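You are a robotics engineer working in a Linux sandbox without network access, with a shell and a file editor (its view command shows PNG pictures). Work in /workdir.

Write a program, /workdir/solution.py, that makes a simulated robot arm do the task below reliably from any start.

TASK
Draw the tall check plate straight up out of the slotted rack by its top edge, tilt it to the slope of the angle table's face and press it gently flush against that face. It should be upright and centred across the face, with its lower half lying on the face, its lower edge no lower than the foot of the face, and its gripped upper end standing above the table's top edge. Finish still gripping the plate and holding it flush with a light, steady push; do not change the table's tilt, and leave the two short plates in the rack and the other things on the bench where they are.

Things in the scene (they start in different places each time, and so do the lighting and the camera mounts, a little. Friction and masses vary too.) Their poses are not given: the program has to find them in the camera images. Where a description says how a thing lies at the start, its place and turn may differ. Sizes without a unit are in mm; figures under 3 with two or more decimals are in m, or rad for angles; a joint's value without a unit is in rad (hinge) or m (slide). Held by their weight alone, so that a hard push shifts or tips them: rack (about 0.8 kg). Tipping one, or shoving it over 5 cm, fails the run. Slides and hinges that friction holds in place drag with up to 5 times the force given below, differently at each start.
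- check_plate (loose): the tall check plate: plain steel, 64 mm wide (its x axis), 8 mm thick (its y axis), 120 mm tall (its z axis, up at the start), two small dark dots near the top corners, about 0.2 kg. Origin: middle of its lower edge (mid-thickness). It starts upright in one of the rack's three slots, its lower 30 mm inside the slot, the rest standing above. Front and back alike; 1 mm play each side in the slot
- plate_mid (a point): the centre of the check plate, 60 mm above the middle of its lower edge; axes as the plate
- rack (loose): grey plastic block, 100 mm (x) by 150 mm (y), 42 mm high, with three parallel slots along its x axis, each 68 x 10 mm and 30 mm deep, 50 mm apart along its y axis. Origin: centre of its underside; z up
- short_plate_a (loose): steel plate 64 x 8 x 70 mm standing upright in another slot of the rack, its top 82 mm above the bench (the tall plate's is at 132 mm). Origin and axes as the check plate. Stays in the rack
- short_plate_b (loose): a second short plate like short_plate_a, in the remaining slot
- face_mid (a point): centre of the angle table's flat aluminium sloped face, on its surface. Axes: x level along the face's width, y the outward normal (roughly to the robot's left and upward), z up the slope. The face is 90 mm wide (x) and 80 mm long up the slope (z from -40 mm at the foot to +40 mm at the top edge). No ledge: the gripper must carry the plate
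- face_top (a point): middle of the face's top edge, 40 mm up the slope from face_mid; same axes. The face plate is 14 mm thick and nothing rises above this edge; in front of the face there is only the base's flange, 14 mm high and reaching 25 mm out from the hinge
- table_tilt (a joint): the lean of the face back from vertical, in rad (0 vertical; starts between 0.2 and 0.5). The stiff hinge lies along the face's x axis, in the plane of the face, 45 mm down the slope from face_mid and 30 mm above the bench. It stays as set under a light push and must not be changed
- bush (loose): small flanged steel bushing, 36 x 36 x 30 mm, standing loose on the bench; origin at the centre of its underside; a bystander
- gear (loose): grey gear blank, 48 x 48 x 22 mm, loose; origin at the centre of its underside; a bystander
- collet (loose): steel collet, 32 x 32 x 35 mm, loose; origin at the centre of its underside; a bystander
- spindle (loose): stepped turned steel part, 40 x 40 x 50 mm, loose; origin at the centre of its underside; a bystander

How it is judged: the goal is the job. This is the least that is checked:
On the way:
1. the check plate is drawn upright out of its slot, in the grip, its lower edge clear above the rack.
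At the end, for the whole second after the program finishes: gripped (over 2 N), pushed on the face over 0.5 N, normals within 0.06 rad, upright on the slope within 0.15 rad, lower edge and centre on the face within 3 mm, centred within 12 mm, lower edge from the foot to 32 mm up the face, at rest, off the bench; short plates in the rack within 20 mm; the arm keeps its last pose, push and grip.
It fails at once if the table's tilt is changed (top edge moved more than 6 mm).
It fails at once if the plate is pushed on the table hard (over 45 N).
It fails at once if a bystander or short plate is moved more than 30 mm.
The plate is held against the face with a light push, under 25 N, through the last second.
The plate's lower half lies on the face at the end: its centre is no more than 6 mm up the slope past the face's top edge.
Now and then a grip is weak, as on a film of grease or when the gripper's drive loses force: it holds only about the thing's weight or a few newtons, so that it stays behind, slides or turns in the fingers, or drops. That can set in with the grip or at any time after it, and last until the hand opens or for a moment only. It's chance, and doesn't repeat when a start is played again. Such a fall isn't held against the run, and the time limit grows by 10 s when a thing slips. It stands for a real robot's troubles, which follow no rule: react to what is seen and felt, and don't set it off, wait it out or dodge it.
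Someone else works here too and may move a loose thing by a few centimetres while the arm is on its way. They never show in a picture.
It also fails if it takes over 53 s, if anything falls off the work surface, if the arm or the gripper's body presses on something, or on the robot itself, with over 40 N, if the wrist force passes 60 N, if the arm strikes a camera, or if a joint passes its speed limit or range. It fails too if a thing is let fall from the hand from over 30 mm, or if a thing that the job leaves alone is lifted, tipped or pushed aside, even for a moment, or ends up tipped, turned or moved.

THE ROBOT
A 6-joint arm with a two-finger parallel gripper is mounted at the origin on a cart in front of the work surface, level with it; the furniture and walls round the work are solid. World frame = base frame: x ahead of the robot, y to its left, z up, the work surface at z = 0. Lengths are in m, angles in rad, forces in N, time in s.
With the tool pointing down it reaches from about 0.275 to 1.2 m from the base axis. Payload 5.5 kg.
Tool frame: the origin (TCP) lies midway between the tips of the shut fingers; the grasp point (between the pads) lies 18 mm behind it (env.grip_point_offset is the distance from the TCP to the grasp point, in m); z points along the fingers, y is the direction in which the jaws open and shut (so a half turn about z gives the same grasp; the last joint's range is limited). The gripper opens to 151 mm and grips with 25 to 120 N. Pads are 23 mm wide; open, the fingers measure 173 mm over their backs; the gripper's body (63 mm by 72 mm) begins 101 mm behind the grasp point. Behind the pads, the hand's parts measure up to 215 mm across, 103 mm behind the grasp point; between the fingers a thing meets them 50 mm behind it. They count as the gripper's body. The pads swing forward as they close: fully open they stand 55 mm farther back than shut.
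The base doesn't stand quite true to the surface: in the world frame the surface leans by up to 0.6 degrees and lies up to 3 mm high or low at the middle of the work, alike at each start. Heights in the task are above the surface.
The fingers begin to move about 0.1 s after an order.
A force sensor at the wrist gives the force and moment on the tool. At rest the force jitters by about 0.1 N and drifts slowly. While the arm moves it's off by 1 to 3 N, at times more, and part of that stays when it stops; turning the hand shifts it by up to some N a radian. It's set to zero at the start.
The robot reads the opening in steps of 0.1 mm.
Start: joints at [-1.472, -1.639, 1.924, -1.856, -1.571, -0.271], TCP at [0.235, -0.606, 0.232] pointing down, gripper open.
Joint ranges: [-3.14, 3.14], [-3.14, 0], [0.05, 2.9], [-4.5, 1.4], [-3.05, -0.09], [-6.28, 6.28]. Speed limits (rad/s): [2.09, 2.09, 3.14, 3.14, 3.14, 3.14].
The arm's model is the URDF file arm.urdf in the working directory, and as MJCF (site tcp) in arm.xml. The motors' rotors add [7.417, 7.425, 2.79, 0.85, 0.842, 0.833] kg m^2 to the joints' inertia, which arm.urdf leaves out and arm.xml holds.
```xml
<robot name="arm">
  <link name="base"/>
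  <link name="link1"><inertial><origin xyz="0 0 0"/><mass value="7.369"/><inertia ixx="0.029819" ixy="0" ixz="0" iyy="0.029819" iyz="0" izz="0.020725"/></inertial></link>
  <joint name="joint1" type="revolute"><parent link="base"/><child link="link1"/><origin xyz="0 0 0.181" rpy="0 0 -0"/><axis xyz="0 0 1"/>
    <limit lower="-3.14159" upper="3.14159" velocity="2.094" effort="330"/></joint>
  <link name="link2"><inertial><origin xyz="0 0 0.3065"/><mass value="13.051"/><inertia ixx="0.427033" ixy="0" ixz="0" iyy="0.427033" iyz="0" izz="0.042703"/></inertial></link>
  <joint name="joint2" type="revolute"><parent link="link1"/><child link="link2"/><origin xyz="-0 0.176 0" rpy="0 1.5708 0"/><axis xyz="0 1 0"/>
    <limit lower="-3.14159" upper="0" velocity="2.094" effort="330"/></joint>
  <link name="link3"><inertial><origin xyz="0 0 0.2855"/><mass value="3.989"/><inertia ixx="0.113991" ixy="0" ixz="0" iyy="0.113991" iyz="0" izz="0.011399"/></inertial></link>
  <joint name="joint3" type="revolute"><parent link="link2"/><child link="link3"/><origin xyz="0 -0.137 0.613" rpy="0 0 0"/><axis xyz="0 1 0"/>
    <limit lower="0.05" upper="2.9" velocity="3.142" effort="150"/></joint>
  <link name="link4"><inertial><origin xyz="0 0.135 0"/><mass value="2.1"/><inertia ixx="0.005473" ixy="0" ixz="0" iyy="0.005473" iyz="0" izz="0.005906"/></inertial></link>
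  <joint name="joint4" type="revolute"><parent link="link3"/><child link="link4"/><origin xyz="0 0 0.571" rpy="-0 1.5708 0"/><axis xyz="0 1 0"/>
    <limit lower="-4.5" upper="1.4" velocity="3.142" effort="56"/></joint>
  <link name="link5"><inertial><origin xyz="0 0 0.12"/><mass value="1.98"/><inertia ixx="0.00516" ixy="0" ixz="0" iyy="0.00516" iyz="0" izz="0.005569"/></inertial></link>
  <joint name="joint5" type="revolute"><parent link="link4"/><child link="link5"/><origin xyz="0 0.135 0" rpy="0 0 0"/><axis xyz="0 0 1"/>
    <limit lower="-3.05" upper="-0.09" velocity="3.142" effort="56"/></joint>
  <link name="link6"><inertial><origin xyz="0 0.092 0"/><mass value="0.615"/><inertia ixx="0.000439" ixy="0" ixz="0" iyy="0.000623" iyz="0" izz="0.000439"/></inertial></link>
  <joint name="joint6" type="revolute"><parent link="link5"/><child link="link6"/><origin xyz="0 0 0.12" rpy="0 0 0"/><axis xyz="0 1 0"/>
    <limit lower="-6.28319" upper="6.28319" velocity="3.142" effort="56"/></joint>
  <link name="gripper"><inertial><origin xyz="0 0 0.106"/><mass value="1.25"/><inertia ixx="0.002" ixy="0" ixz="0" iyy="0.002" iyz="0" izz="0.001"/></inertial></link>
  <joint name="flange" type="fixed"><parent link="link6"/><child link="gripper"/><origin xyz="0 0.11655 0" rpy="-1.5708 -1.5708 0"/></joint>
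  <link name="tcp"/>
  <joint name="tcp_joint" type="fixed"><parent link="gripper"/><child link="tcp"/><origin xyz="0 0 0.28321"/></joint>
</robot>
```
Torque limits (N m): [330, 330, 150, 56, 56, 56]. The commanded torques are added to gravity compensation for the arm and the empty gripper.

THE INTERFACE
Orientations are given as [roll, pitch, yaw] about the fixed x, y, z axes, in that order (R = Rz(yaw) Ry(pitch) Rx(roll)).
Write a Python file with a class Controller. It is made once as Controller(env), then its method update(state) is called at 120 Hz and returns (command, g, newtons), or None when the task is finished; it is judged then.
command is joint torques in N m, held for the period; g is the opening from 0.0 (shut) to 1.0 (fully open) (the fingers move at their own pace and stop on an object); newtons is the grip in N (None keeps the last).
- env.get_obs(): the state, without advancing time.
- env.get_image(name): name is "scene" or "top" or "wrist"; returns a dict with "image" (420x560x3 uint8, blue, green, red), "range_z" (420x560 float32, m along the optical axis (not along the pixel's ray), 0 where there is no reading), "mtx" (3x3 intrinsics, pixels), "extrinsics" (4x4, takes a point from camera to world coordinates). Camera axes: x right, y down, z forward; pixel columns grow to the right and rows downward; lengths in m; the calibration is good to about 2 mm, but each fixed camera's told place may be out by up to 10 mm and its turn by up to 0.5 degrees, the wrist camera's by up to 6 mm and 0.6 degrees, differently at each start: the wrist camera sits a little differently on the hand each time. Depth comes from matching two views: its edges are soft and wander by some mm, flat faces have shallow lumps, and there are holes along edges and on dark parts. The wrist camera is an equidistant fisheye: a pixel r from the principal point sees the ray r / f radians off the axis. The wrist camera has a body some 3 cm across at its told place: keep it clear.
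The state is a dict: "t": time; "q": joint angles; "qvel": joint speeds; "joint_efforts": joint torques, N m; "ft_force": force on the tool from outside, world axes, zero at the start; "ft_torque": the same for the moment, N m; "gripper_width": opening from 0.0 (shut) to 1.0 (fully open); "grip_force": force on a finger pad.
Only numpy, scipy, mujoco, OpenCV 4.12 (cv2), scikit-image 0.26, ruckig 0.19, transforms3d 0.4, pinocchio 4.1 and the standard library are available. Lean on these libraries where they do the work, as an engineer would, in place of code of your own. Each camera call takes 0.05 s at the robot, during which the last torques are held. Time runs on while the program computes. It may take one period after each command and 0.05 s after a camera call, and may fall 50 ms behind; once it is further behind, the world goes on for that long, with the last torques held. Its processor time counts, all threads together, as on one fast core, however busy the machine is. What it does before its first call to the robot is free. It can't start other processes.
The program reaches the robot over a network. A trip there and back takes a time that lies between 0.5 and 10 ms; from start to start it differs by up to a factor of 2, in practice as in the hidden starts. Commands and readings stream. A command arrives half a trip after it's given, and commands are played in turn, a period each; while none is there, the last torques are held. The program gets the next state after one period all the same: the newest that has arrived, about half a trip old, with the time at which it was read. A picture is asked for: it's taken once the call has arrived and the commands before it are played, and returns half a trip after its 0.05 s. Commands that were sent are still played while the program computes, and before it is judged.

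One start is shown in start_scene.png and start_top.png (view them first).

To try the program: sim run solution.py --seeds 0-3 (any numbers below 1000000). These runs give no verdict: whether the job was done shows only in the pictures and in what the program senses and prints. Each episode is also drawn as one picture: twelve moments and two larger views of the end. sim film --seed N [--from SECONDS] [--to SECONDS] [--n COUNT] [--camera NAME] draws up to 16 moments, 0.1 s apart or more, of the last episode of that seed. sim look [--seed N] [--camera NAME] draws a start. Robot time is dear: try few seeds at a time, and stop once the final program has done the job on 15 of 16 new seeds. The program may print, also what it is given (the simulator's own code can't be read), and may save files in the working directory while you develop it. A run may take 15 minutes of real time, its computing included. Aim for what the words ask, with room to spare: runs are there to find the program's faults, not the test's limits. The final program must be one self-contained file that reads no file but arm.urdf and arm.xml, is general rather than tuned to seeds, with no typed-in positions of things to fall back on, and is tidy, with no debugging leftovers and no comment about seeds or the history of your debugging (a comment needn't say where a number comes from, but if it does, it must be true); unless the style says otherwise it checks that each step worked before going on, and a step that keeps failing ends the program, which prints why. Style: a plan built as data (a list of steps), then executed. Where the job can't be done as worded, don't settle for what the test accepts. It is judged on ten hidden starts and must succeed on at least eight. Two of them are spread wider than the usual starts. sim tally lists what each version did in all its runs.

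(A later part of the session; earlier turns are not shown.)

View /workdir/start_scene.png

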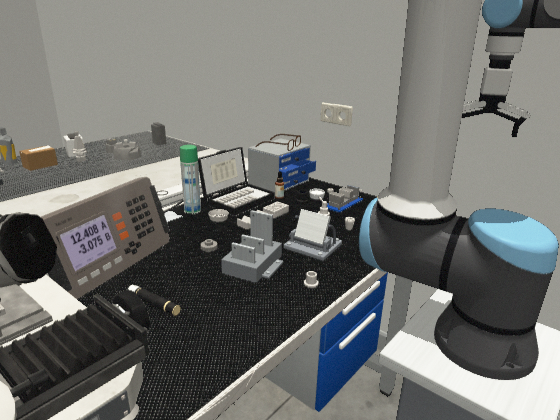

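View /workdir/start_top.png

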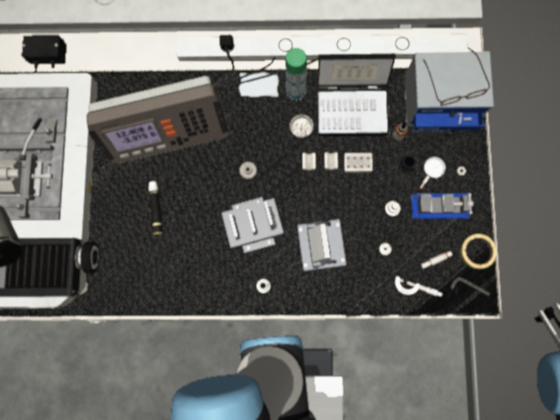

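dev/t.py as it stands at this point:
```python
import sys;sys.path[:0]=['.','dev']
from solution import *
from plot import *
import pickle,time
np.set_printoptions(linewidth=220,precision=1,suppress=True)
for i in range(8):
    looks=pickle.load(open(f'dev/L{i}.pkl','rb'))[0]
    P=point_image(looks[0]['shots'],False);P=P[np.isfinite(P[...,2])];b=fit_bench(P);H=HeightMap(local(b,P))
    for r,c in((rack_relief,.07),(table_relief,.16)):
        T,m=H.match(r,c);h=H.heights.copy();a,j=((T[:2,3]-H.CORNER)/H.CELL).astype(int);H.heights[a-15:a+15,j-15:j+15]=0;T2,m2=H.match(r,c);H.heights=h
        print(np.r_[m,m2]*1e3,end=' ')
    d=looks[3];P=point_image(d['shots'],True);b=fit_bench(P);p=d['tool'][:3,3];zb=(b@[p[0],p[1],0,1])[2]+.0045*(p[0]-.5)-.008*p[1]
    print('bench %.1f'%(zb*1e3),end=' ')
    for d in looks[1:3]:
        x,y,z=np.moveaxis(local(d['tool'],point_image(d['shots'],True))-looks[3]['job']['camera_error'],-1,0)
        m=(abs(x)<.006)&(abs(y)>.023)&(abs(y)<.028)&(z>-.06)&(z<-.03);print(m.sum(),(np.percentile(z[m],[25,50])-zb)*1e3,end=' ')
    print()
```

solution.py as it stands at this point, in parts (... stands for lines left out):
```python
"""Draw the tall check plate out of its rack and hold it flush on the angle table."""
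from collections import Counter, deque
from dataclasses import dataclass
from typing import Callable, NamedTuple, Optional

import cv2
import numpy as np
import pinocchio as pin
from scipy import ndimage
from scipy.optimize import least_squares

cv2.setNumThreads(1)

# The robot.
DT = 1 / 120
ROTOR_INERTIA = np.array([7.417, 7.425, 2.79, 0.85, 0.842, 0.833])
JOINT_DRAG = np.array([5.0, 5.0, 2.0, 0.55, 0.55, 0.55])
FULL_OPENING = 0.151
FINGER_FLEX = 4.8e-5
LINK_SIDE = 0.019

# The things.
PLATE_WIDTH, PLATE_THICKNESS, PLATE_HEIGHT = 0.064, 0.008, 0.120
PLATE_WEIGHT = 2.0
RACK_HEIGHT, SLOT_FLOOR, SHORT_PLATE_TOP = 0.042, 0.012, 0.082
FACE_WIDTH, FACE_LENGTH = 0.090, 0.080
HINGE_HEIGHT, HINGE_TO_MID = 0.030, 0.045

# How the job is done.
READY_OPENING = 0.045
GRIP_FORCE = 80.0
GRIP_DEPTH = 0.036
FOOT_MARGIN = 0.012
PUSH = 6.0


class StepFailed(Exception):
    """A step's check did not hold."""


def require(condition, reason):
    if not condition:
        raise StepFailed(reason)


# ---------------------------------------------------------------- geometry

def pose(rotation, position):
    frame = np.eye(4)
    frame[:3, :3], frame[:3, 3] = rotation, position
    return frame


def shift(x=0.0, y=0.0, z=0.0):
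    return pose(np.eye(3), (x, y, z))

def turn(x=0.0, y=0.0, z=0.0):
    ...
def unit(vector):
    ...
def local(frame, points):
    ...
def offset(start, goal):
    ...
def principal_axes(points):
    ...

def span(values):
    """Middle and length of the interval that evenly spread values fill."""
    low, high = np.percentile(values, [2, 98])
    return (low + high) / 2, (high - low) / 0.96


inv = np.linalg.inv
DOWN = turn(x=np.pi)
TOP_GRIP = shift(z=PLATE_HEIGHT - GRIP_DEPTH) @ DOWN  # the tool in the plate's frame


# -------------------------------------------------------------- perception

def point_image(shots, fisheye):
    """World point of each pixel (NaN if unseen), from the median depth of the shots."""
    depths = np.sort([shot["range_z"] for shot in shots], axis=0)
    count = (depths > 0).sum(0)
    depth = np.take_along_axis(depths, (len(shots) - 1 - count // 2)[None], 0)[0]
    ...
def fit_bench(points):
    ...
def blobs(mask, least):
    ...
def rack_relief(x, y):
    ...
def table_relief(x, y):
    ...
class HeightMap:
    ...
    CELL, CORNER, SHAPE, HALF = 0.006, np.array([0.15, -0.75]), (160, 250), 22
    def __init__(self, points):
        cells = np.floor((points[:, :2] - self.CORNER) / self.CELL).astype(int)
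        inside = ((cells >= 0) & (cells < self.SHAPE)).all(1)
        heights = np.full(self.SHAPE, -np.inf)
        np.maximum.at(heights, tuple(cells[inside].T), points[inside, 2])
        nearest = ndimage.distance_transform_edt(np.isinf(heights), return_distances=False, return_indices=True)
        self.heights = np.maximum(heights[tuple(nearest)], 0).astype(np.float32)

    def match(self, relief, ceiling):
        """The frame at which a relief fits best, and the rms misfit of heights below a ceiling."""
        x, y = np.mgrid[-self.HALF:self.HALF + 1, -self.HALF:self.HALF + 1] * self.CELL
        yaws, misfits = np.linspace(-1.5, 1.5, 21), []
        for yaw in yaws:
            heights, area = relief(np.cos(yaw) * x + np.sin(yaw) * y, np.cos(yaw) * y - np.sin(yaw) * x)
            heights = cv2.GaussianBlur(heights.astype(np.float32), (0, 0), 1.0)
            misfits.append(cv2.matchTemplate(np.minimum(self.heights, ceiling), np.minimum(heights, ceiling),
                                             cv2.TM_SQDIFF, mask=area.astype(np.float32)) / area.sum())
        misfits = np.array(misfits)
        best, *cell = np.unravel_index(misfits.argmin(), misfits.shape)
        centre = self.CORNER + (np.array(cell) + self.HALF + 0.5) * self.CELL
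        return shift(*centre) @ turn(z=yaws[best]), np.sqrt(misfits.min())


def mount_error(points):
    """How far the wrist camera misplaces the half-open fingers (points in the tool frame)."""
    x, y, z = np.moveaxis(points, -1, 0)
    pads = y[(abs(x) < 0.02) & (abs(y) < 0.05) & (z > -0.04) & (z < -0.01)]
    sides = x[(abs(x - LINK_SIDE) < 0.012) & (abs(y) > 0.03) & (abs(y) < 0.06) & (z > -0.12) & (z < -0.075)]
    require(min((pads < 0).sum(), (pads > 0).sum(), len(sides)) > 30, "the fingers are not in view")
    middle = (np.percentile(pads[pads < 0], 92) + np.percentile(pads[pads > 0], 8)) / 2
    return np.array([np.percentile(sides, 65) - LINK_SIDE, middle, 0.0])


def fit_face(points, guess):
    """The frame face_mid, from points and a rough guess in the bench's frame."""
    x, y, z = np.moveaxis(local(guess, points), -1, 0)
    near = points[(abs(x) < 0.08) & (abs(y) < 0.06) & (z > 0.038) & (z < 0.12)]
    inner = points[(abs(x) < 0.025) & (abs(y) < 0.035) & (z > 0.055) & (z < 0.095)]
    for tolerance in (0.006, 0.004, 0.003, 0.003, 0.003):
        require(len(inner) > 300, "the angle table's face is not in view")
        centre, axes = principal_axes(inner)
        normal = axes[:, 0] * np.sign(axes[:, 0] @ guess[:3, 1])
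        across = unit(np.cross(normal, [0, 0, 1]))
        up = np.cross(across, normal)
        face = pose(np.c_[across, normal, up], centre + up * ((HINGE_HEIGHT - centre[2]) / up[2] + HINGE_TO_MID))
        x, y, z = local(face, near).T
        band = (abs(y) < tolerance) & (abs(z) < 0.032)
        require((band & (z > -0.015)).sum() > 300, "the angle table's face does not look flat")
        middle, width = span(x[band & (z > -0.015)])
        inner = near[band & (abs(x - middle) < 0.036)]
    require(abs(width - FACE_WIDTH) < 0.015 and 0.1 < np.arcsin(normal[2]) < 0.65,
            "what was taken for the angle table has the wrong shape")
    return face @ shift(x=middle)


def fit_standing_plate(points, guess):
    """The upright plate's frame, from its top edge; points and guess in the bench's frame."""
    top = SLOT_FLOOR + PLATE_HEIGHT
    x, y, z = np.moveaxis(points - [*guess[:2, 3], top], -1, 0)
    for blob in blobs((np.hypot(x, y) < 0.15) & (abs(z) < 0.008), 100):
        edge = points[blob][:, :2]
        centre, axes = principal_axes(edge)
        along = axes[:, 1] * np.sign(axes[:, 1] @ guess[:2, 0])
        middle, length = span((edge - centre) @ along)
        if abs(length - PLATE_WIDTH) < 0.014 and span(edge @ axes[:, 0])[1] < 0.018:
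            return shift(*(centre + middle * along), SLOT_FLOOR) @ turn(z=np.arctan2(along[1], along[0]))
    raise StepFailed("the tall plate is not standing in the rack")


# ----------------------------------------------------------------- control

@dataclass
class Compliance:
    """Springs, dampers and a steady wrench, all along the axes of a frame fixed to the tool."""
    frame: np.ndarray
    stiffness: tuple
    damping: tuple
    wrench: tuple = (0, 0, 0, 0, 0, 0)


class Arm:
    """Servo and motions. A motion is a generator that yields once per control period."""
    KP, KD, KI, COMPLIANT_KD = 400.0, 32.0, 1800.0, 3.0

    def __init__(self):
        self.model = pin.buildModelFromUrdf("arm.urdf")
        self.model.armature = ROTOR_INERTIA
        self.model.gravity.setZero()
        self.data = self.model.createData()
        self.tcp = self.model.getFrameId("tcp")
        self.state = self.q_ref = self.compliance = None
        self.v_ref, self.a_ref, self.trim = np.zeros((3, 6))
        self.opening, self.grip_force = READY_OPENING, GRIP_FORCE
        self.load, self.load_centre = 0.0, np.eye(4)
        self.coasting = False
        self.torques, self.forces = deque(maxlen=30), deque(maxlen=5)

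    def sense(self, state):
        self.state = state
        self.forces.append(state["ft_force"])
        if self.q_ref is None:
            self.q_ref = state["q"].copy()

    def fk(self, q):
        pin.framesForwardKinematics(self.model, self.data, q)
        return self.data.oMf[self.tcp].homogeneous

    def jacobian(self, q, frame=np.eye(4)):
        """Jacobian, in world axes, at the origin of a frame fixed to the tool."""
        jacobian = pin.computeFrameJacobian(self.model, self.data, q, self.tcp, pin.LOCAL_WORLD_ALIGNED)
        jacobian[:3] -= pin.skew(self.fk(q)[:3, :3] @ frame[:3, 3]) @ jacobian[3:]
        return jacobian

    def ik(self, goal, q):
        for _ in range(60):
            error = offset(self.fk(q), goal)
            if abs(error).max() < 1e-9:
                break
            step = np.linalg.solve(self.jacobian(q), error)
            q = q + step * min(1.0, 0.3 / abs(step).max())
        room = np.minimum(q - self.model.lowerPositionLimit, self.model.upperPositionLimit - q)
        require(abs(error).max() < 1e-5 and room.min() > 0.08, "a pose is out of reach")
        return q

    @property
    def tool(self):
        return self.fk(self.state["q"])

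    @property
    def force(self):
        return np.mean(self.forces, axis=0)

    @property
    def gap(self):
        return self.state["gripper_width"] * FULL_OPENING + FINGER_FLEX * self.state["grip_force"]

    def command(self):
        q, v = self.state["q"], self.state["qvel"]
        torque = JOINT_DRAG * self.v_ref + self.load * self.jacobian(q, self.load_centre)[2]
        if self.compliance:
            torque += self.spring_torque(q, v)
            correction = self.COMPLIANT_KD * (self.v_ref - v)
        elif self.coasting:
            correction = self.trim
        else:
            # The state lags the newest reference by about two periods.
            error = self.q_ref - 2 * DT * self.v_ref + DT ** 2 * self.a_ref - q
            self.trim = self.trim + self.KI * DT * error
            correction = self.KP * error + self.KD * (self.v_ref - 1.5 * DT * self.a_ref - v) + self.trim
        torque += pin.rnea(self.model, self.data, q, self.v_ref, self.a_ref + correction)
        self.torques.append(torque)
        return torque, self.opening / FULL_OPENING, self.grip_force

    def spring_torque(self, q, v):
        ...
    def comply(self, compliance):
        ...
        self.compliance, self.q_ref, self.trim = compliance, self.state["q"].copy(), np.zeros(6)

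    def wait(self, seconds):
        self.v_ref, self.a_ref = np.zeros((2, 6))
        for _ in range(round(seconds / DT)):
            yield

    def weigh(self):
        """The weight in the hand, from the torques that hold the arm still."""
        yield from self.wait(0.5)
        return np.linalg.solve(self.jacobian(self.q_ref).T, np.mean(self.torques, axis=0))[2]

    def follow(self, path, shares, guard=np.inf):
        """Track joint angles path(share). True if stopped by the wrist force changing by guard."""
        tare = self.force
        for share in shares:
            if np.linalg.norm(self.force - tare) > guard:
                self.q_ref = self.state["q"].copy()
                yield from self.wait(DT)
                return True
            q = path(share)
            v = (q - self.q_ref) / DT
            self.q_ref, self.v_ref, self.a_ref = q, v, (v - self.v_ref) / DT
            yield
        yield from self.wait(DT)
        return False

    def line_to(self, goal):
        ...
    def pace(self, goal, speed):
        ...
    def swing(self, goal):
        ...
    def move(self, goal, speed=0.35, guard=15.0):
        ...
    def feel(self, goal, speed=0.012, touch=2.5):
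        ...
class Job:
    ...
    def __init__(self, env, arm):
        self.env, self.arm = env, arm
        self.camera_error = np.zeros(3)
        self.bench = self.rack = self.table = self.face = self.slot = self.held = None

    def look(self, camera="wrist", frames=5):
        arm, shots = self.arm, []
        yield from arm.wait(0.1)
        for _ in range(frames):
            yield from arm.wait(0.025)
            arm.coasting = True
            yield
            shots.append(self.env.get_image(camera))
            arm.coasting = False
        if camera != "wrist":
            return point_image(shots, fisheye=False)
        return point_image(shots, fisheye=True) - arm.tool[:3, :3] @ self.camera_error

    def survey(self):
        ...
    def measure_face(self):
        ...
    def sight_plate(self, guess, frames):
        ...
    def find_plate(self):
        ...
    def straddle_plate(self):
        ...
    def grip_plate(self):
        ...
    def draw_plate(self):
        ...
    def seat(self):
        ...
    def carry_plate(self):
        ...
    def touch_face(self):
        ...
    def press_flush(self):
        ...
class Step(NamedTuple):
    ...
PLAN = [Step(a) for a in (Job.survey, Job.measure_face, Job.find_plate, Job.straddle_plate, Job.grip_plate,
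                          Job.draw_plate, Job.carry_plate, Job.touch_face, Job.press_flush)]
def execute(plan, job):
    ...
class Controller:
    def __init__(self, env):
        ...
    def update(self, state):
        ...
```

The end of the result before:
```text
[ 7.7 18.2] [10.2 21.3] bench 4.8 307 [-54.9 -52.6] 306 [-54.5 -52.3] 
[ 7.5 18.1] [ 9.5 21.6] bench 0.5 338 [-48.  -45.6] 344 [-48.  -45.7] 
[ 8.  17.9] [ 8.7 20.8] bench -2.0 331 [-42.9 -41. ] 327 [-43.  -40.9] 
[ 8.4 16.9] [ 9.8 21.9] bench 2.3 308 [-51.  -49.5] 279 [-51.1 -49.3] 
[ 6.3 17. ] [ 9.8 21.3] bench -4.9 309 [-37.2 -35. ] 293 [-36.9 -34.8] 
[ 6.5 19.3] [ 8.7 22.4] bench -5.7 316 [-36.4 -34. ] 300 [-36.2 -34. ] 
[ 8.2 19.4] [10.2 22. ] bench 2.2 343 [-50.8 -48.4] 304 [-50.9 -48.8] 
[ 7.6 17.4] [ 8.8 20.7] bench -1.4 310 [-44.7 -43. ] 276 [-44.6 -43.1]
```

```bash
cd /workdir; python - <<'E'
s=open('solution.py').read()
def between(a,b,new):
    global s
    i=s.index(a);j=s.index(b,i) if b else len(s);s=s[:i]+new+s[j:]
between('"""Draw the tall','class StepFailed','''"""Draw the tall check plate out of its rack and hold it flush on the angle table.

The top camera finds the rack and the table roughly; the wrist camera, calibrated on
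the fingers, measures them and the plate in the hand. The arm then pushes compliantly
through the middle of the overlap, so that the face itself sets the plate's attitude.
PLAN, near the end, lists the steps and where to go on when one of them fails.

Units are m, rad, N and s. Frames are 4x4 matrices, in the world unless said otherwise.
"""
from collections import Counter, deque
from itertools import product
from typing import Callable, NamedTuple, Optional

import cv2
import numpy as np
import pinocchio as pin
from scipy import ndimage
from scipy.interpolate import CubicSpline

cv2.setNumThreads(1)

# The robot.
DT = 1 / 120
ROTOR_INERTIA = np.array([7.417, 7.425, 2.79, 0.85, 0.842, 0.833])
JOINT_DRAG = np.array([5.0, 5.0, 2.0, 0.55, 0.55, 0.55])
FULL_OPENING = 0.151
PAD_WIDTH = 0.023
FINGER_LINK = 0.0793  # radius of the arc on which the pads swing
FINGER_FLEX = 4.8e-5  # the opening reads this much short per newton of grip
LINK_SIDE = 0.019  # tool x of the outer finger links' flat sides
PAD_HEEL = -0.0442  # tool z of the pads' rear ends at READY_OPENING

# The things.
PLATE_WIDTH, PLATE_THICKNESS, PLATE_HEIGHT = 0.064, 0.008, 0.120
PLATE_WEIGHT = 2.0
RACK_HEIGHT, SLOT_FLOOR, SHORT_PLATE_TOP = 0.042, 0.012, 0.082
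FACE_WIDTH, FACE_LENGTH = 0.090, 0.080
HINGE_HEIGHT, HINGE_TO_MID = 0.030, 0.045

# How the job is done.
READY_OPENING = 0.045
WIDE_OPENING = 0.082
GRIP_FORCE = 80.0
GRIP_DEPTH = 0.036  # from the plate's top edge down to the fingertips
FOOT_MARGIN = 0.012  # from the foot of the face up to the plate's lower edge
PUSH = 6.0
TRAVEL_HEIGHT = 0.26


''')
between('inv = np.linalg.inv','# -------------------------------------------------------------- perception','''def densest(values, width):
    """Count and mean of the values in the window of this width that holds the most."""
    values = np.sort(values)
    counts = np.searchsorted(values, values + width) - np.arange(len(values))
    first = counts.argmax()
    return counts[first], values[first:first + counts[first]].mean()


def raised(frame, height):
    """The frame moved straight up, if need be, to a height."""
    return shift(z=max(0.0, height - frame[2, 3])) @ frame


def pad_setback(opening):
    return FINGER_LINK - np.sqrt(FINGER_LINK ** 2 - (opening / 2) ** 2)


def hand_hits(tool, opening, points):
    """Whether more than a stray few of the points lie in the space that the hand takes up."""
    half, tip = opening / 2, -pad_setback(opening)
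    boxes = [((-0.013, half - 0.008, tip - 0.045), (0.013, half + 0.012, tip + 0.004)),  # fingertips
             ((-0.022, 0.0, -0.14), (0.022, half + 0.04, tip - 0.055)),  # finger links
             ((-0.045, 0.0, -0.29), (0.045, 0.05, -0.115)),  # body
             ((0.04, 0.0, -0.27), (0.13, 0.045, -0.19)),  # camera
             ((-0.11, 0.0, -0.5), (0.11, 0.11, -0.29))]  # wrist
    points = local(tool, points)
    points[:, 1] = abs(points[:, 1])
    return sum(((points >= low) & (points <= high)).all(1).sum() for low, high in boxes) > 4


inv = np.linalg.inv
DOWN = turn(x=np.pi)
MIDDLE = shift(z=PLATE_HEIGHT / 2)


def top_grip(depth=GRIP_DEPTH):
    """The tool in the plate's frame when it pinches the top edge."""
    return shift(z=PLATE_HEIGHT - depth) @ DOWN


def width_grip(lean, along):
    """The tool in the frame of a plate lying y up, gripping across it and leaning towards its top."""
    corner = shift(y=0.001 - PLATE_THICKNESS / 2 + PAD_WIDTH / 2 * np.sin(lean), z=along)
    return corner @ turn(x=np.pi / 2 + lean) @ turn(z=np.pi / 2) @ shift(z=pad_setback(PLATE_WIDTH - 0.004))


''')
between('def blobs','def blobs','''def surfaces(points, tool):
    """A wrist point image at half size, without the hand and the smears along depth edges."""
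    hand = (local(tool, points)[..., 2] < 0.0).astype(np.uint8)
    points = np.where(cv2.dilate(hand, np.ones((13, 13)))[..., None], np.nan, points)[::2, ::2]
    stride = np.fmax(*(np.linalg.norm(slope, axis=-1) for slope in np.gradient(points, axis=(0, 1))))
    points[stride > 0.008] = np.nan
    return points


''')
s=s.replace('''        nearest = ndimage.distance_transform_edt(np.isinf(heights), return_distances=False, return_indices=True)
        self.heights = np.maximum(heights[tuple(nearest)], 0).astype(np.float32)
''','''        distance, nearest = ndimage.distance_transform_edt(np.isinf(heights), return_indices=True)
        self.heights, self.seen = heights[tuple(nearest)].astype(np.float32), distance < 1.5

    def free_spots(self):
        """Places (x, y) with bare bench all round, and how far the bare bench reaches from each."""
        room = ndimage.distance_transform_edt(self.seen & (abs(self.heights) < 0.004)) * self.CELL
        return self.CORNER + (np.argwhere(room > 0.045) + 0.5) * self.CELL, room[room > 0.045]
''').replace("np.minimum(self.heights, ceiling), np","self.heights.clip(0, ceiling), np")
between('    require(min((pads < 0)','def fit_face','''    require(min((pads < 0).sum(), (pads > 0).sum(), len(sides)) > 20, "the fingers are not in view")
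    off_x = np.percentile(sides, 65) - LINK_SIDE
    off_y = (np.percentile(pads[pads < 0], 92) + np.percentile(pads[pads > 0], 8)) / 2
    heels = z[(abs(x - off_x) < 0.006) & (abs(abs(y - off_y) - 0.0255) < 0.0025) & (abs(z - PAD_HEEL) < 0.015)]
    require(len(heels) > 10, "the pads are not in view")
    return np.array([off_x, off_y, np.median(heels) - PAD_HEEL])


''')
between('def fit_standing_plate','class Arm','''def fit_standing_plate(points, guess):
    """The upright plate's frame, from its top edge, or None; all in the bench's frame."""
    near = np.linalg.norm(points[..., :2] - guess[:2, 3], axis=-1) < 0.15
    for floor in (SLOT_FLOOR, 0.0, RACK_HEIGHT):
        above_top = points[..., 2] - floor - PLATE_HEIGHT
        for blob in blobs(near & (abs(above_top) < 0.008), 100):
            edge = points[blob][:, :2]
            centre, axes = principal_axes(edge)
            along = axes[:, 1] * np.sign(axes[:, 1] @ guess[:2, 0])
            middle, length = span((edge - centre) @ along)
            if (abs(length - PLATE_WIDTH) < 0.014 and span(edge @ axes[:, 0])[1] < 0.018
                    and abs(np.percentile(above_top[blob], 75)) < 0.005):
                return shift(*(centre + middle * along), floor) @ turn(z=np.arctan2(along[1], along[0]))
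    return None


def flat_patch(points, seed):
    """Mask, centre and normal of the connected flat surface round a pixel."""
    patch = np.zeros(points.shape[:2], bool)
    patch[seed[0] - 3:seed[0] + 4, seed[1] - 3:seed[1] + 4] = True
    for _ in range(3):
        centre, axes = principal_axes(points[patch])
        labels, _ = ndimage.label(ndimage.binary_opening(abs((points - centre) @ axes[:, 0]) < 0.002, iterations=2))
        if labels[seed]:
            patch = labels == labels[seed]
    return patch, centre, axes[:, 0] * np.sign(axes[2, 0])


def fit_fallen_plate(points, guess):
    """The frame, y upward, of the flat surface most like the plate's face; all in the bench's frame."""
    near = (np.linalg.norm(points[..., :2] - guess[:2, 3], axis=-1) < 0.25) & (points[..., 2] > 0.004)
    points = np.where(near[..., None], points, np.nan)
    untried, found = ndimage.binary_erosion(near, np.ones((7, 7))), []
    for seed in map(tuple, 6 * np.argwhere(untried[::6, ::6])):
        if not untried[seed]:
            continue
        patch, centre, normal = flat_patch(points, seed)
        untried &= ~patch
        plane = principal_axes(points[patch])[1][:, 1:]
        outline = cv2.convexHull(((points[patch] - centre) @ plane * 1000).astype(np.float32))
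        corners = centre + cv2.boxPoints(cv2.minAreaRect(outline)) / 1000 @ plane.T
        across, along = sorted(np.diff(corners[:3], axis=0), key=np.linalg.norm)
        misfit = max(abs(np.linalg.norm(across) + 0.003 - PLATE_WIDTH),
                     abs(np.linalg.norm(along) + 0.003 - PLATE_HEIGHT) / 2)
        face = pose(np.c_[np.cross(normal, unit(along)), normal, unit(along)], corners.mean(0))
        if misfit < 0.009:
            found.append((misfit, face @ shift(y=-PLATE_THICKNESS / 2) @ inv(MIDDLE)))
    require(found, "the plate is nowhere to be seen")
    return min(found, key=lambda item: item[0])[1]


def fit_pinched_plate(points):
    """The pinched plate's frame, from its top edge and the side edge facing the camera; in the tool frame."""
    x, y, z = np.moveaxis(points, -1, 0)
    pads = (abs(x) < 0.014) & (z < 0.002)
    outline = points[(abs(y) < 0.003) & (abs(x) < 0.075) & (z > -0.062) & (z < 0.06) & ~pads]
    require(len(outline) > 120, "the plate is not seen in the fingers")
    fits = []
    for angle in np.arange(-0.7, 0.7, 0.005):
        across, _, down = local(turn(y=angle), outline).T
        on_top, top = densest(down, 0.001)
        on_side, side = densest(across[across > np.percentile(across, 97) - 0.003], 0.001)
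        fits.append((on_top + on_side, angle, side, top))
    _, angle, side, top = max(fits)
    return turn(y=angle) @ shift(x=side - PLATE_WIDTH / 2, z=top + PLATE_HEIGHT) @ DOWN


def fit_crosswise_plate(points, guess):
    """The frame of the plate gripped across its width, from its face and lower edge; in the tool frame."""
    points = local(guess, points)
    x, y, z = np.moveaxis(points, -1, 0)
    strip = points[(abs(x) < 0.02) & (abs(y) < 0.04) & (z > -0.03) & (z < 0.11)][:, 1:]
    face = strip[strip[:, 1] > 0.03]
    for tolerance in (0.004, 0.002, 0.0015):
        require(len(face) > 300, "the plate is not seen in the fingers")
        centre, axes = principal_axes(face)
        face = strip[abs((strip - centre) @ axes[:, 0]) < tolerance]
    up = axes[:, 1] * np.sign(axes[1, 1])
    edge = centre + up * (np.percentile((face - centre) @ up, 0.5) - 0.002)
    return guess @ shift(0, *edge) @ turn(x=-np.arcsin(up[0])) @ shift(y=-PLATE_THICKNESS / 2)


# ----------------------------------------------------------------- control

class Compliance(NamedTuple):
    """Springs, dampers and a steady wrench, all along the axes of a frame fixed to the tool."""
    frame: np.ndarray
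    stiffness: tuple
    damping: tuple
    wrench: tuple = (0, 0, 0, 0, 0, 0)


''')
s=s.replace("1800.0, 3.0","1800.0, 2.2").replace("< 1e-9:\n                break","< 1e-8:\n                break")
between('    def weigh','    def follow','''    def weigh(self):
        """The weight in the hand, from the torques that hold the arm still."""
        yield from self.wait(0.35)
        return np.linalg.solve(self.jacobian(self.q_ref).T, np.mean(self.torques, axis=0))[2]

    def creep_fingers(self, start, end):
        for opening in np.linspace(start, end, 90):
            self.opening = opening
            yield

''')
between('    def follow',None,'''    def route(self, goal, start):
        """Joint angles along the tool's straight line from joint angles start to a goal."""
        origin, route = self.fk(start), [start]
        way = offset(origin, goal)
        for share in np.linspace(0.1, 1, 10):
            via = pose(pin.exp3(share * way[3:]) @ origin[:3, :3], origin[:3, 3] + share * way[:3])
            route.append(self.ik(via, route[-1]))
        require(abs(np.diff(route, axis=0)).max() < 0.6, "the way leads too close to a singularity")
        return np.array(route)

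    def can_visit(self, goals):
        """Whether straight moves reach the goals in turn with the hand kept away from the arm itself."""
        q = self.q_ref
        for goal in goals:
            try:
                route = self.route(goal, q)
            except StepFailed:
                return False
            for q in route[1:]:
                wrist = (self.fk(q) @ shift(z=-0.4))[:3, 3]
                if np.hypot(*wrist[:2]) < 0.33 or q[2] > 2.6 or abs(np.sin(q[4])) < 0.3:
                    return False
        return True

    def follow(self, route, shares, guard):
        """Track a route, one share of it per period. True if a force change over guard stopped it."""
        tare, stopped = self.force, False
        for q in CubicSpline(np.linspace(0, 1, len(route)), route)(shares):
            stopped = np.linalg.norm(self.force - tare) > guard
            if stopped:
                self.q_ref = self.state["q"].copy()
                break
            v = (q - self.q_ref) / DT
            self.q_ref, self.v_ref, self.a_ref = q, v, (v - self.v_ref) / DT
            yield
        yield from self.wait(0.05)
        return stopped

    def travel(self, route, speed, guard):
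        """Follow a route with minimum jerk, within limits on tool and joint speed and acceleration."""
        length = np.linalg.norm(offset(self.fk(route[0]), self.fk(route[-1]))[:3])
        angle = abs(np.diff(route, axis=0)).max() * (len(route) - 1)
        if angle < 1e-4:
            return
        seconds = max(0.25, 1.875 * length / speed, np.sqrt(5.8 * length / (3 * speed)),
                      1.875 * angle / 1.4, np.sqrt(5.8 * angle / 4.0))
        u = np.linspace(0, 1, round(seconds / DT))
        stopped = yield from self.follow(route, u ** 3 * (10 - 15 * u + 6 * u ** 2), guard)
        require(not stopped, "something is in the way")

    def swing(self, goal):
        """Move along a straight line in joint space."""
        yield from self.travel([self.q_ref, self.ik(goal, self.q_ref)], speed=0.8, guard=25.0)

    def move(self, goal, speed=0.35, guard=20.0):
        """Move the tool along a straight line that should be free."""
        yield from self.travel(self.route(goal, self.q_ref), speed, guard)

    def ease(self, goal):
        """Move slowly and warily, close to things."""
        yield from self.move(goal, speed=0.14, guard=8.0)

    def feel(self, goal, speed=0.012, touch=2.5):
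        """Creep towards a goal until something is touched. True if it was."""
        length = np.linalg.norm(offset(self.fk(self.q_ref), goal)[:3])
        t = np.arange(0, length / speed + 0.1, DT)
        shares = np.minimum((t - 0.1 * np.tanh(t / 0.1)) * speed / length, 1.0)
        yield from self.wait(0.1)
        return (yield from self.follow(self.route(goal, self.q_ref), shares, touch))


# ----------------------------------------------------------------- the job

class Job:
    """The steps, and what they have found out. A step raises StepFailed if its check fails."""

    def __init__(self, env, arm):
        self.env, self.arm = env, arm
        self.camera_error = np.zeros(3)
        self.bench = self.table = self.face = self.furniture = None
        self.plate = None  # where the plate last stood or was felt in the hand
        self.held = None  # the plate in the tool frame, while it is gripped
        self.view = None  # the latest wrist point image
        self.searches = 0

    @property
    def holding(self):
        return self.held is not None and self.arm.gap > PLATE_THICKNESS / 2

    @property
    def pinched(self):
        return abs(self.held[1, 1]) > 0.5

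    @property
    def seat(self):
        """The plate's frame when the job is done."""
        return self.face @ shift(y=PLATE_THICKNESS / 2, z=FOOT_MARGIN - FACE_LENGTH / 2)

    def track_plate(self):
        if self.holding:
            self.plate = self.arm.tool @ self.held
        else:
            self.arm.load = 0.0

    # Skills that the steps share.

    def shoot(self, camera, frames):
        """Take pictures. Torques stay frozen during each, so the feedback is left out of them."""
        arm, shots = self.arm, []
        yield from arm.wait(0.08)
        for _ in range(frames):
            yield from arm.wait(0.025)
            arm.coasting = True
            yield
            shots.append(self.env.get_image(camera))
            arm.coasting = False
        return point_image(shots, fisheye=camera == "wrist")

    def look(self, frames=3):
        points = yield from self.shoot("wrist", frames)
        self.view = points - self.arm.tool[:3, :3] @ self.camera_error
        return self.view

    def sight_standing_plate(self, frames):
        """Update the plate's frame; True if it was seen standing upright."""
        points = yield from self.look(frames)
        self.bench = fit_bench(points)
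        plate = fit_standing_plate(local(self.bench, points), pose(self.arm.tool[:3, :3], self.plate[:3, 3]))
        if plate is not None:
            self.plate = self.stand = self.bench @ plate
        return plate is not None

    def sight_held_plate(self):
        """Update the plate's frame in the hand; return how far its middle has slipped."""
        require(self.holding, "the plate has left the hand")
        points = local(self.arm.tool, (yield from self.look()))
        before = self.held @ MIDDLE
        self.held = fit_pinched_plate(points) if self.pinched else fit_crosswise_plate(points, self.held)
        self.arm.load_centre = self.held @ MIDDLE
        return np.linalg.norm(offset(before, self.held @ MIDDLE)[:3])

    def check_pinch(self, slip_allowed):
        slip = yield from self.sight_held_plate()
        error = offset(inv(top_grip()), self.held)
        require(self.arm.state["grip_force"] > GRIP_FORCE / 2, "the grip has lost its force")
        require(slip < slip_allowed and error[2] < 0.012 and abs(error[4]) < 0.2, "the plate slipped in the fingers")

    def close_on(self, size):
        """Grip the plate where it is, the arm giving way so that nothing gets shoved."""
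        arm = self.arm
        held = inv(arm.tool) @ self.plate
        arm.comply(Compliance(shift(z=0.03), (500, 150, 1500, 100, 100, 3), (80, 80, 200, 10, 10, 1)))
        yield from arm.creep_fingers(size + 0.01, size - 0.008)
        arm.opening = 0.0
        yield from arm.wait(0.35)
        arm.comply(None)
        require(abs(arm.gap - size) < 0.004, "the fingers did not close on the plate")
        require(arm.state["grip_force"] > GRIP_FORCE / 2, "the grip is weak")
        self.held, arm.load_centre, arm.load = held, held @ MIDDLE, PLATE_WEIGHT

    def let_go(self):
        """Open gently if shut, and draw the fingers back along themselves."""
        arm, gap = self.arm, self.arm.gap
        self.held = None
        if arm.opening == 0.0 and gap > PLATE_THICKNESS / 2:
            yield from arm.creep_fingers(gap - 0.004, gap + 0.006)
        arm.opening = WIDE_OPENING if gap > READY_OPENING + 0.005 else READY_OPENING
        yield from arm.wait(0.4)
        if arm.tool[2, 3] < 0.15:
            yield from arm.move(arm.tool @ shift(z=-0.06), speed=0.25)

    def stand_plate(self, stand):
        """Lower the plate onto its lower edge and let go."""
        arm = self.arm
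        if self.plate[2, 3] > stand[2, 3] + 0.005:
            yield from arm.ease(raised(stand, self.plate[2, 3]) @ inv(self.held))
            yield from arm.ease(stand @ shift(z=0.005) @ inv(self.held))
        yield from arm.feel(stand @ shift(z=-0.006) @ inv(self.held))
        require(self.holding, "the plate has left the hand")
        yield from self.let_go()

    def obstacles(self):
        """Points on whatever stands on the bench, other than the plate."""
        points = surfaces(self.view, self.arm.tool)
        points = points[local(self.bench, points)[..., 2] > 0.004]
        half_size = np.array([PLATE_WIDTH, PLATE_THICKNESS, PLATE_HEIGHT]) / 2
        other = (abs(local(self.plate @ MIDDLE, points)) > half_size + 0.006).any(1)
        return np.r_[points[other], self.furniture]

    def turn_needed(self, goal):
        return np.linalg.norm(offset(self.arm.tool, goal)[3:])

    # The steps of the job.

    def survey(self):
        points = yield from self.shoot("top", 3)
        points = points[np.isfinite(points[..., 2])]
        self.bench = fit_bench(points)
        self.furniture = points[(points[:, 2] > 0.16) & (points[:, 0] > 0.25)][::5]
        heights = HeightMap(local(self.bench, points))
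        self.plate, rack_misfit = heights.match(rack_relief, 0.07)
        self.table, table_misfit = heights.match(table_relief, 0.16)
        require(rack_misfit < 0.016 and table_misfit < 0.02, "the rack or the angle table is not in view")

    def measure_face(self):
        arm = self.arm
        yield from arm.swing(self.table @ shift(x=-0.06, z=0.07) @ turn(x=-0.65) @ shift(z=0.15) @ DOWN)
        points = yield from self.look(7)
        error = mount_error(local(arm.tool, points))
        self.camera_error += error
        points = points - arm.tool[:3, :3] @ error
        bench = fit_bench(points)
        self.face = bench @ fit_face(local(bench, points), self.table)

    def find_plate(self):
        arm = self.arm
        yaw = np.arctan(self.plate[1, 0] / self.plate[0, 0])
        yield from arm.move(raised(arm.tool, 0.18))
        arm.opening = READY_OPENING
        yield from arm.move(shift(*self.plate[:2, 3], 0.2) @ turn(z=yaw) @ shift(x=-0.05) @ DOWN)
        require((yield from self.sight_standing_plate(3)), "the plate is not standing where expected")

    def straddle_plate(self):
        """Go down round the plate, a little to one side so that the camera sees it edge on."""
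        for height in (GRIP_DEPTH + 0.02, 0.0):
            expected = self.plate
            yield from self.arm.ease(expected @ shift(z=height) @ top_grip() @ shift(y=0.008))
            seen = yield from self.sight_standing_plate(5)
            require(seen and np.linalg.norm(offset(expected, self.plate)[:3]) < 0.008, "the plate has moved")
        yield from self.arm.ease(self.plate @ top_grip())

    def grip_plate(self):
        yield from self.close_on(PLATE_THICKNESS)
        self.held = inv(top_grip())

    def start_draw(self):
        """See that the plate comes along, while a slip would still leave it in its slot."""
        yield from self.arm.ease(self.arm.tool @ shift(z=-0.015))
        yield from self.check_pinch(slip_allowed=0.004)

    def draw_plate(self):
        arm = self.arm
        yield from arm.ease(arm.tool @ shift(z=self.plate[2, 3] - SHORT_PLATE_TOP - 0.03))
        arm.load = yield from arm.weigh()
        require(0.4 < arm.load / PLATE_WEIGHT < 2.0, "the weight in the hand is not the plate's")
        yield from self.check_pinch(slip_allowed=0.003)

    def carry_plate(self):
        yield from self.arm.move(raised(self.seat @ shift(y=0.03), SHORT_PLATE_TOP + 0.025) @ inv(self.held))
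        yield from self.check_pinch(slip_allowed=0.012)

    def touch_face(self):
        yield from self.arm.ease(self.seat @ shift(y=0.009) @ inv(self.held))
        touched = yield from self.arm.feel(self.seat @ shift(y=-0.009) @ inv(self.held))
        require(self.holding, "the plate has left the hand")
        require(touched, "the plate did not meet the face")

    def press_flush(self):
        """Push through the middle of the overlap, free to tip both ways, until the hand comes to rest."""
        arm = self.arm
        overlap = self.held @ shift(y=-PLATE_THICKNESS / 2, z=(FACE_LENGTH - FOOT_MARGIN) / 2)
        arm.comply(Compliance(overlap, (800, 100, 800, 0.5, 100, 0.5), (80, 80, 150, 0, 10, 1), (0, -PUSH, 0, 0, 0, 0)))
        yield from arm.wait(1.0)
        recent = deque(maxlen=8)
        for _ in range(60):
            yield from arm.wait(0.1)
            error = offset(self.seat, self.plate)
            require(self.holding, "the plate has left the hand")
            require(np.linalg.norm(error[:3]) < 0.012 and np.linalg.norm(error[3:]) < 0.1,
                    "the plate gives way instead of bearing on the face")
            recent.append(error[3:])
            if len(recent) == recent.maxlen and np.ptp(recent, axis=0).max() < 0.001:
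                return
        raise StepFailed("the plate does not come to rest on the face")

    def confirm_seat(self):
        yield from self.check_pinch(slip_allowed=0.005)
        across, _, up, _, roll, _ = offset(np.eye(4), inv(self.seat) @ self.arm.tool @ self.held)
        require(max(abs(across), abs(up)) < 0.006 and abs(roll) < 0.06, "the plate is not square on the face")
        yield from self.arm.wait(0.3)
        require(self.holding and self.arm.state["grip_force"] > GRIP_FORCE / 2, "the grip has lost its force")

    # The steps that recover from a weak grip or a miss.

    def reopen(self):
        yield from self.let_go()

    def back_off(self):
        arm = self.arm
        yield from arm.ease(shift(*(0.012 * self.face[:3, 1])) @ arm.tool)
        yield from self.check_pinch(slip_allowed=0.012)

    def put_back(self):
        """Return the plate to where it has just been lifted from, for a fresh grip."""
        yield from self.sight_held_plate()
        yield from self.stand_plate(shift(z=self.stand[2, 3] - self.plate[2, 3]) @ self.plate)

    def set_down(self):
        """Stand the plate on a bare piece of bench, for a fresh grip."""
        arm = self.arm
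        require(self.holding, "the plate has left the hand")
        height = 0.21 if self.pinched else TRAVEL_HEIGHT
        yield from arm.move(raised(arm.tool, height))
        yield from self.sight_held_plate()
        self.bench = fit_bench(self.view)
        stand = self.choose_stand(height)
        yield from arm.move(raised(stand @ inv(self.held), height))
        yield from arm.move(stand @ shift(z=0.04) @ inv(self.held))
        yield from self.sight_held_plate()
        yield from self.stand_plate(stand)

    def choose_stand(self, height):
        arm, obstacles = self.arm, self.obstacles()
        ground = surfaces(self.view, arm.tool)
        spots, room = HeightMap(local(self.bench, ground[np.isfinite(ground[..., 2])])).free_spots()
        detour = np.linalg.norm(spots - self.plate[:2, 3], axis=1) - 4 * np.minimum(room, 0.08)
        opening = READY_OPENING if self.pinched else WIDE_OPENING
        for spot in spots[np.argsort(detour)][:400:40]:
            stands = [self.bench @ shift(*spot) @ turn(z=yaw + flip) for yaw in (0, -0.5, 0.5) for flip in (0, np.pi)]
            for stand in sorted(stands, key=lambda stand: self.turn_needed(stand @ inv(self.held))):
                tool = stand @ inv(self.held)
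                if not hand_hits(tool, opening, obstacles) and arm.can_visit([raised(tool, height), tool]):
                    return stand
        raise StepFailed("there is no free place to stand the plate")

    def search_plate(self):
        """Look for the plate round where it was last known, from another side each time."""
        arm = self.arm
        require(not self.holding, "the plate is stuck in the hand")
        arm.opening = FULL_OPENING
        self.held, self.searches = None, self.searches + 1
        self.plate = self.plate @ MIDDLE
        yield from arm.move(raised(arm.tool, 0.18))
        aside = (0.02, 0.13, -0.13)[(self.searches - 1) % 3]
        yield from arm.move(shift(*self.plate[:2, 3], 0.18) @ shift(x=-0.05, y=aside) @ DOWN)
        yield from arm.wait(0.2)
        if (yield from self.sight_standing_plate(5)):
            return Job.find_plate
        points = local(self.bench, surfaces(self.view, arm.tool))
        self.plate = self.bench @ fit_fallen_plate(points, self.plate)

    def pick_up(self):
        """Take the fallen plate by a raised end, or else across its width."""
        arm = self.arm
        self.plate, tool, size, arm.opening = self.choose_grip()
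        yield from arm.move(raised(tool @ shift(z=-0.05), 0.2))
        yield from arm.move(tool @ shift(z=-0.05))
        yield from arm.ease(tool)
        if size == PLATE_WIDTH:
            swing = pad_setback(WIDE_OPENING) - pad_setback(PLATE_WIDTH - 0.004)
            touched = yield from arm.feel(tool @ shift(z=swing + 0.005))
            yield from arm.ease(arm.tool @ shift(z=-swing - (0.001 if touched else 0.0)))
        yield from self.close_on(size)
        yield from arm.ease(shift(z=0.03) @ arm.tool)
        require(self.holding, "the plate has left the hand")

    def choose_grip(self):
        """The plate's frame, the tool's, the size gripped and the opening, for the first grip with room."""
        obstacles = self.obstacles()
        pinches = [(top_grip(depth), PLATE_THICKNESS, 0.022) for depth in (GRIP_DEPTH, 0.022)]
        crosswise = [(width_grip(lean, along), PLATE_WIDTH, WIDE_OPENING)
                     for along in (0.075, 0.1, 0.05) for lean in (0.65, 0.9)]
        for grip, size, opening in pinches + crosswise:
            options = [(self.plate @ turn(y=end), self.plate @ turn(y=end) @ grip @ turn(z=spin))
                       for end, spin in product((0, np.pi), repeat=2)]
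            for plate, tool in sorted(options, key=lambda option: self.turn_needed(option[1])):
                standoff = tool @ shift(z=-0.05)
                goals = [raised(standoff, 0.2), standoff, tool]
                if (tool[2, 2] < -0.55 and not any(hand_hits(goal, opening, obstacles) for goal in goals)
                        and self.arm.can_visit(goals)):
                    return plate, tool, size, opening
        raise StepFailed("there is no room to grip the fallen plate")


class Step(NamedTuple):
    action: Callable
    then: Optional[Callable]
    otherwise: Callable
    tries: int = 3


PLAN = [
    Step(Job.survey, then=Job.measure_face, otherwise=Job.survey),
    Step(Job.measure_face, then=Job.find_plate, otherwise=Job.measure_face),
    Step(Job.find_plate, then=Job.straddle_plate, otherwise=Job.search_standing),
    Step(Job.straddle_plate, then=Job.grip_plate, otherwise=Job.find_plate, tries=4),
    Step(Job.grip_plate, then=Job.start_draw, otherwise=Job.reopen, tries=4),
    Step(Job.start_draw, then=Job.draw_plate, otherwise=Job.put_back, tries=4),
    Step(Job.draw_plate, then=Job.carry_plate, otherwise=Job.put_back),
    Step(Job.carry_plate, then=Job.touch_face, otherwise=Job.set_down),
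    Step(Job.touch_face, then=Job.press_flush, otherwise=Job.back_off),
    Step(Job.press_flush, then=Job.confirm_seat, otherwise=Job.back_off),
    Step(Job.confirm_seat, then=None, otherwise=Job.back_off),
    # Recovery.
    Step(Job.reopen, then=Job.find_plate, otherwise=Job.reopen),
    Step(Job.back_off, then=Job.touch_face, otherwise=Job.set_down),
    Step(Job.put_back, then=Job.straddle_plate, otherwise=Job.set_down),
    Step(Job.set_down, then=Job.find_plate, otherwise=Job.search_standing),
    Step(Job.search_standing, then=Job.find_plate, otherwise=Job.search_fallen, tries=6),
    Step(Job.search_fallen, then=Job.pick_up, otherwise=Job.search_standing),
    Step(Job.pick_up, then=Job.set_down, otherwise=Job.reopen),
]


def execute(plan, job):
    """Run a plan from its first step, until it ends or a step has used up its tries."""
    steps, failures = {step.action: step for step in plan}, Counter()
    step = plan[0]
    while step:
        name = step.action.__name__
        try:
            yield from step.action(job)
            step = steps.get(step.then)
        except StepFailed as reason:
            failures[name] += 1
            if failures[name] >= step.tries:
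                print(f"Giving up: {name} failed {step.tries} times; {reason}.")
                return
            print(f"{name} failed at {job.arm.state['t']:.1f} s: {reason}.")
            job.arm.comply(None)
            step = steps[step.otherwise]
    print("Done: the plate is held flush on the face.")


class Controller:
    def __init__(self, env):
        self.arm = Arm()
        self.job = Job(env, self.arm)
        self.run = execute(PLAN, self.job)

    def update(self, state):
        self.arm.sense(state)
        self.job.track_plate()
        try:
            next(self.run)
        except StopIteration:
            return None
        return self.arm.command()
''')
between('    def search_plate','    def pick_up','''    def search_standing(self):
        """Look round where the plate was last known, from another side each time."""
        arm = self.arm
        require(not self.holding, "the plate could not be set down")
        arm.opening, self.held = FULL_OPENING, None
        yield from arm.move(raised(arm.tool, 0.18))
        yield from arm.move(shift(*(self.plate @ MIDDLE)[:2, 3], 0.18) @ shift(x=-0.05, y=next(self.asides)) @ DOWN)
        yield from arm.wait(0.3)
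        require((yield from self.sight_standing_plate(5)), "the plate is not standing")

    def search_fallen(self):
        require(not self.holding, "the plate could not be set down")
        points = surfaces((yield from self.look(5)), self.arm.tool)
        self.plate = self.bench @ fit_fallen_plate(local(self.bench, points), self.plate)

''')
s=s.replace("        self.searches = 0\n","        self.asides = cycle((0.02, 0.13, -0.13))\n").replace("import product","import cycle, product")
s=s.replace("self.plate = self.stand = self.bench @ plate","self.plate = self.bench @ plate")
s=s.replace("        self.held = inv(top_grip())\n","        self.held = inv(top_grip())\n        self.stand = self.arm.tool @ self.held\n")
s=s.replace("shift(z=self.stand[2, 3] - self.plate[2, 3]) @ self.plate)","self.stand)")
s=s.replace("        self.held = None  # the","        self.stand = None  # where the plate stood when it was last pinched\n        self.held = None  # the")
open('solution.py','w').write(s)
E
cat > dev/t.py <<'E'
import sys;sys.path[:0]=['.','dev']
from solution import *
import pickle,time
np.set_printoptions(linewidth=220,precision=1,suppress=True)
print(width_grip(.65,.075)*100)
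for i in range(4,8):
    looks=pickle.load(open(f'dev/L{i}.pkl','rb'))[0]
    for d in looks[5:]:
        if d['fish']:
            P=local(d['tool'],point_image(d['shots'][:3],True))-d['job']['camera_error'];t=time.time()
            print(i,d['step'],offset(inv(top_grip())@MIDDLE,fit_pinched_plate(P)@MIDDLE)*1e3,round(time.time()-t,3))
E
python dev/t.py
cat >> dev/tail.py <<'E'
_ex=execute
def execute(plan,job):
    yield from _ex(plan,job)
    if job.held is not None: print('END plate-seat mm/mrad',(offset(np.eye(4),inv(job.seat)@job.arm.tool@job.held)*1e3).round(1),'cam',(job.camera_error*1e3).round(1),'tilt %.2f'%np.arcsin(job.face[2,1]))
E
```

```text
[[   0.  -100.     0.     0. ]
 [ -60.5   -0.   -79.6   -0.1]
 [  79.6    0.   -60.5    7.1]
 [   0.     0.     0.   100. ]]
4 draw_plate [-0.9 -0.   0.5 -0.   5.   0. ] 0.023
4 carry_plate [-1.1 -0.   0.4 -0.   5.   0. ] 0.024
4 press_flush [23.8 -0.   0.3 -0.  10.   0. ] 0.022
5 draw_plate [-0.6 -0.  -0.3 -0.   0.   0. ] 0.021
5 carry_plate [-0.7 -0.  -0.3 -0.   5.   0. ] 0.023
5 press_flush [-0.8 -0.  -0.3 -0.  -5.  -0. ] 0.021
6 draw_plate [-0.5 -0.   0.  -0.   0.   0. ] 0.019
6 carry_plate [-0.6 -0.   0.1 -0.   0.   0. ] 0.02
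6 press_flush [-0.5 -0.  -0.1 -0.   0.   0. ] 0.02
7 draw_plate [-0.5 -0.  -0.6 -0.   5.   0. ] 0.021
7 carry_plate [-0.8 -0.  -0.7 -0.   0.   0. ] 0.019
7 press_flush [22.6 -0.  -0.6 -0.   0.   0. ] 0.019
```

```bash
cd /workdir; python - <<'E'
s=open('solution.py').read()
def rep(a,b):
    global s
    assert a in s,a
    s=s.replace(a,b)
rep('''        on_side, side = densest(across[across > np.percentile(across, 97) - 0.003], 0.001)
''','''        corner = np.percentile(across[down < top + 0.03], 96, method="nearest")
        on_side, side = densest(across[abs(across - corner) < 0.003], 0.001)
''')
rep('''        if self.plate[2, 3] > stand[2, 3] + 0.005:
            yield from arm.ease(raised(stand, self.plate[2, 3]) @ inv(self.held))
            yield from arm.ease(stand @ shift(z=0.005) @ inv(self.held))
        yield from arm.feel(stand @ shift(z=-0.006) @ inv(self.held))
        require(self.holding, "the plate has left the hand")
''','''        try:
            if self.plate[2, 3] > stand[2, 3] + 0.005:
                yield from arm.ease(raised(stand, self.plate[2, 3]) @ inv(self.held))
                yield from arm.ease(stand @ shift(z=0.005) @ inv(self.held))
            yield from arm.feel(stand @ shift(z=-0.006) @ inv(self.held))
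        except StepFailed:  # A plate that slides on lands early.
            yield from self.sight_held_plate()
        require(self.holding, "the plate has left the hand")
        require(self.plate[2, 3] < stand[2, 3] + 0.006, "the plate does not go all the way down")
''')
rep('''        self.arm.load_centre = self.held @ MIDDLE
        return''','''        self.arm.load_centre = self.held @ MIDDLE
        self.track_plate()
        return''')
rep('''        arm.opening, self.held = FULL_OPENING, None
        yield from arm.move(raised(arm.tool, 0.18))
''','''        yield from arm.move(raised(arm.tool, 0.18))
        arm.opening = FULL_OPENING
''')
rep('''            self.arm.load = 0.0
''','''            self.held, self.arm.load = None, 0.0
''')
open('solution.py','w').write(s)
E
grep -n "self.held" solution.py | wc -l; python dev/t.py | grep press
```

```text
26
4 press_flush [-0.8 -0.   0.5 -0.  10.   0. ] 0.018
5 press_flush [-0.8 -0.  -0.3 -0.  -5.  -0. ] 0.017
6 press_flush [-0.5 -0.  -0.1 -0.   0.   0. ] 0.018
7 press_flush [-0.7 -0.  -0.6 -0.   5.   0. ] 0.018
```

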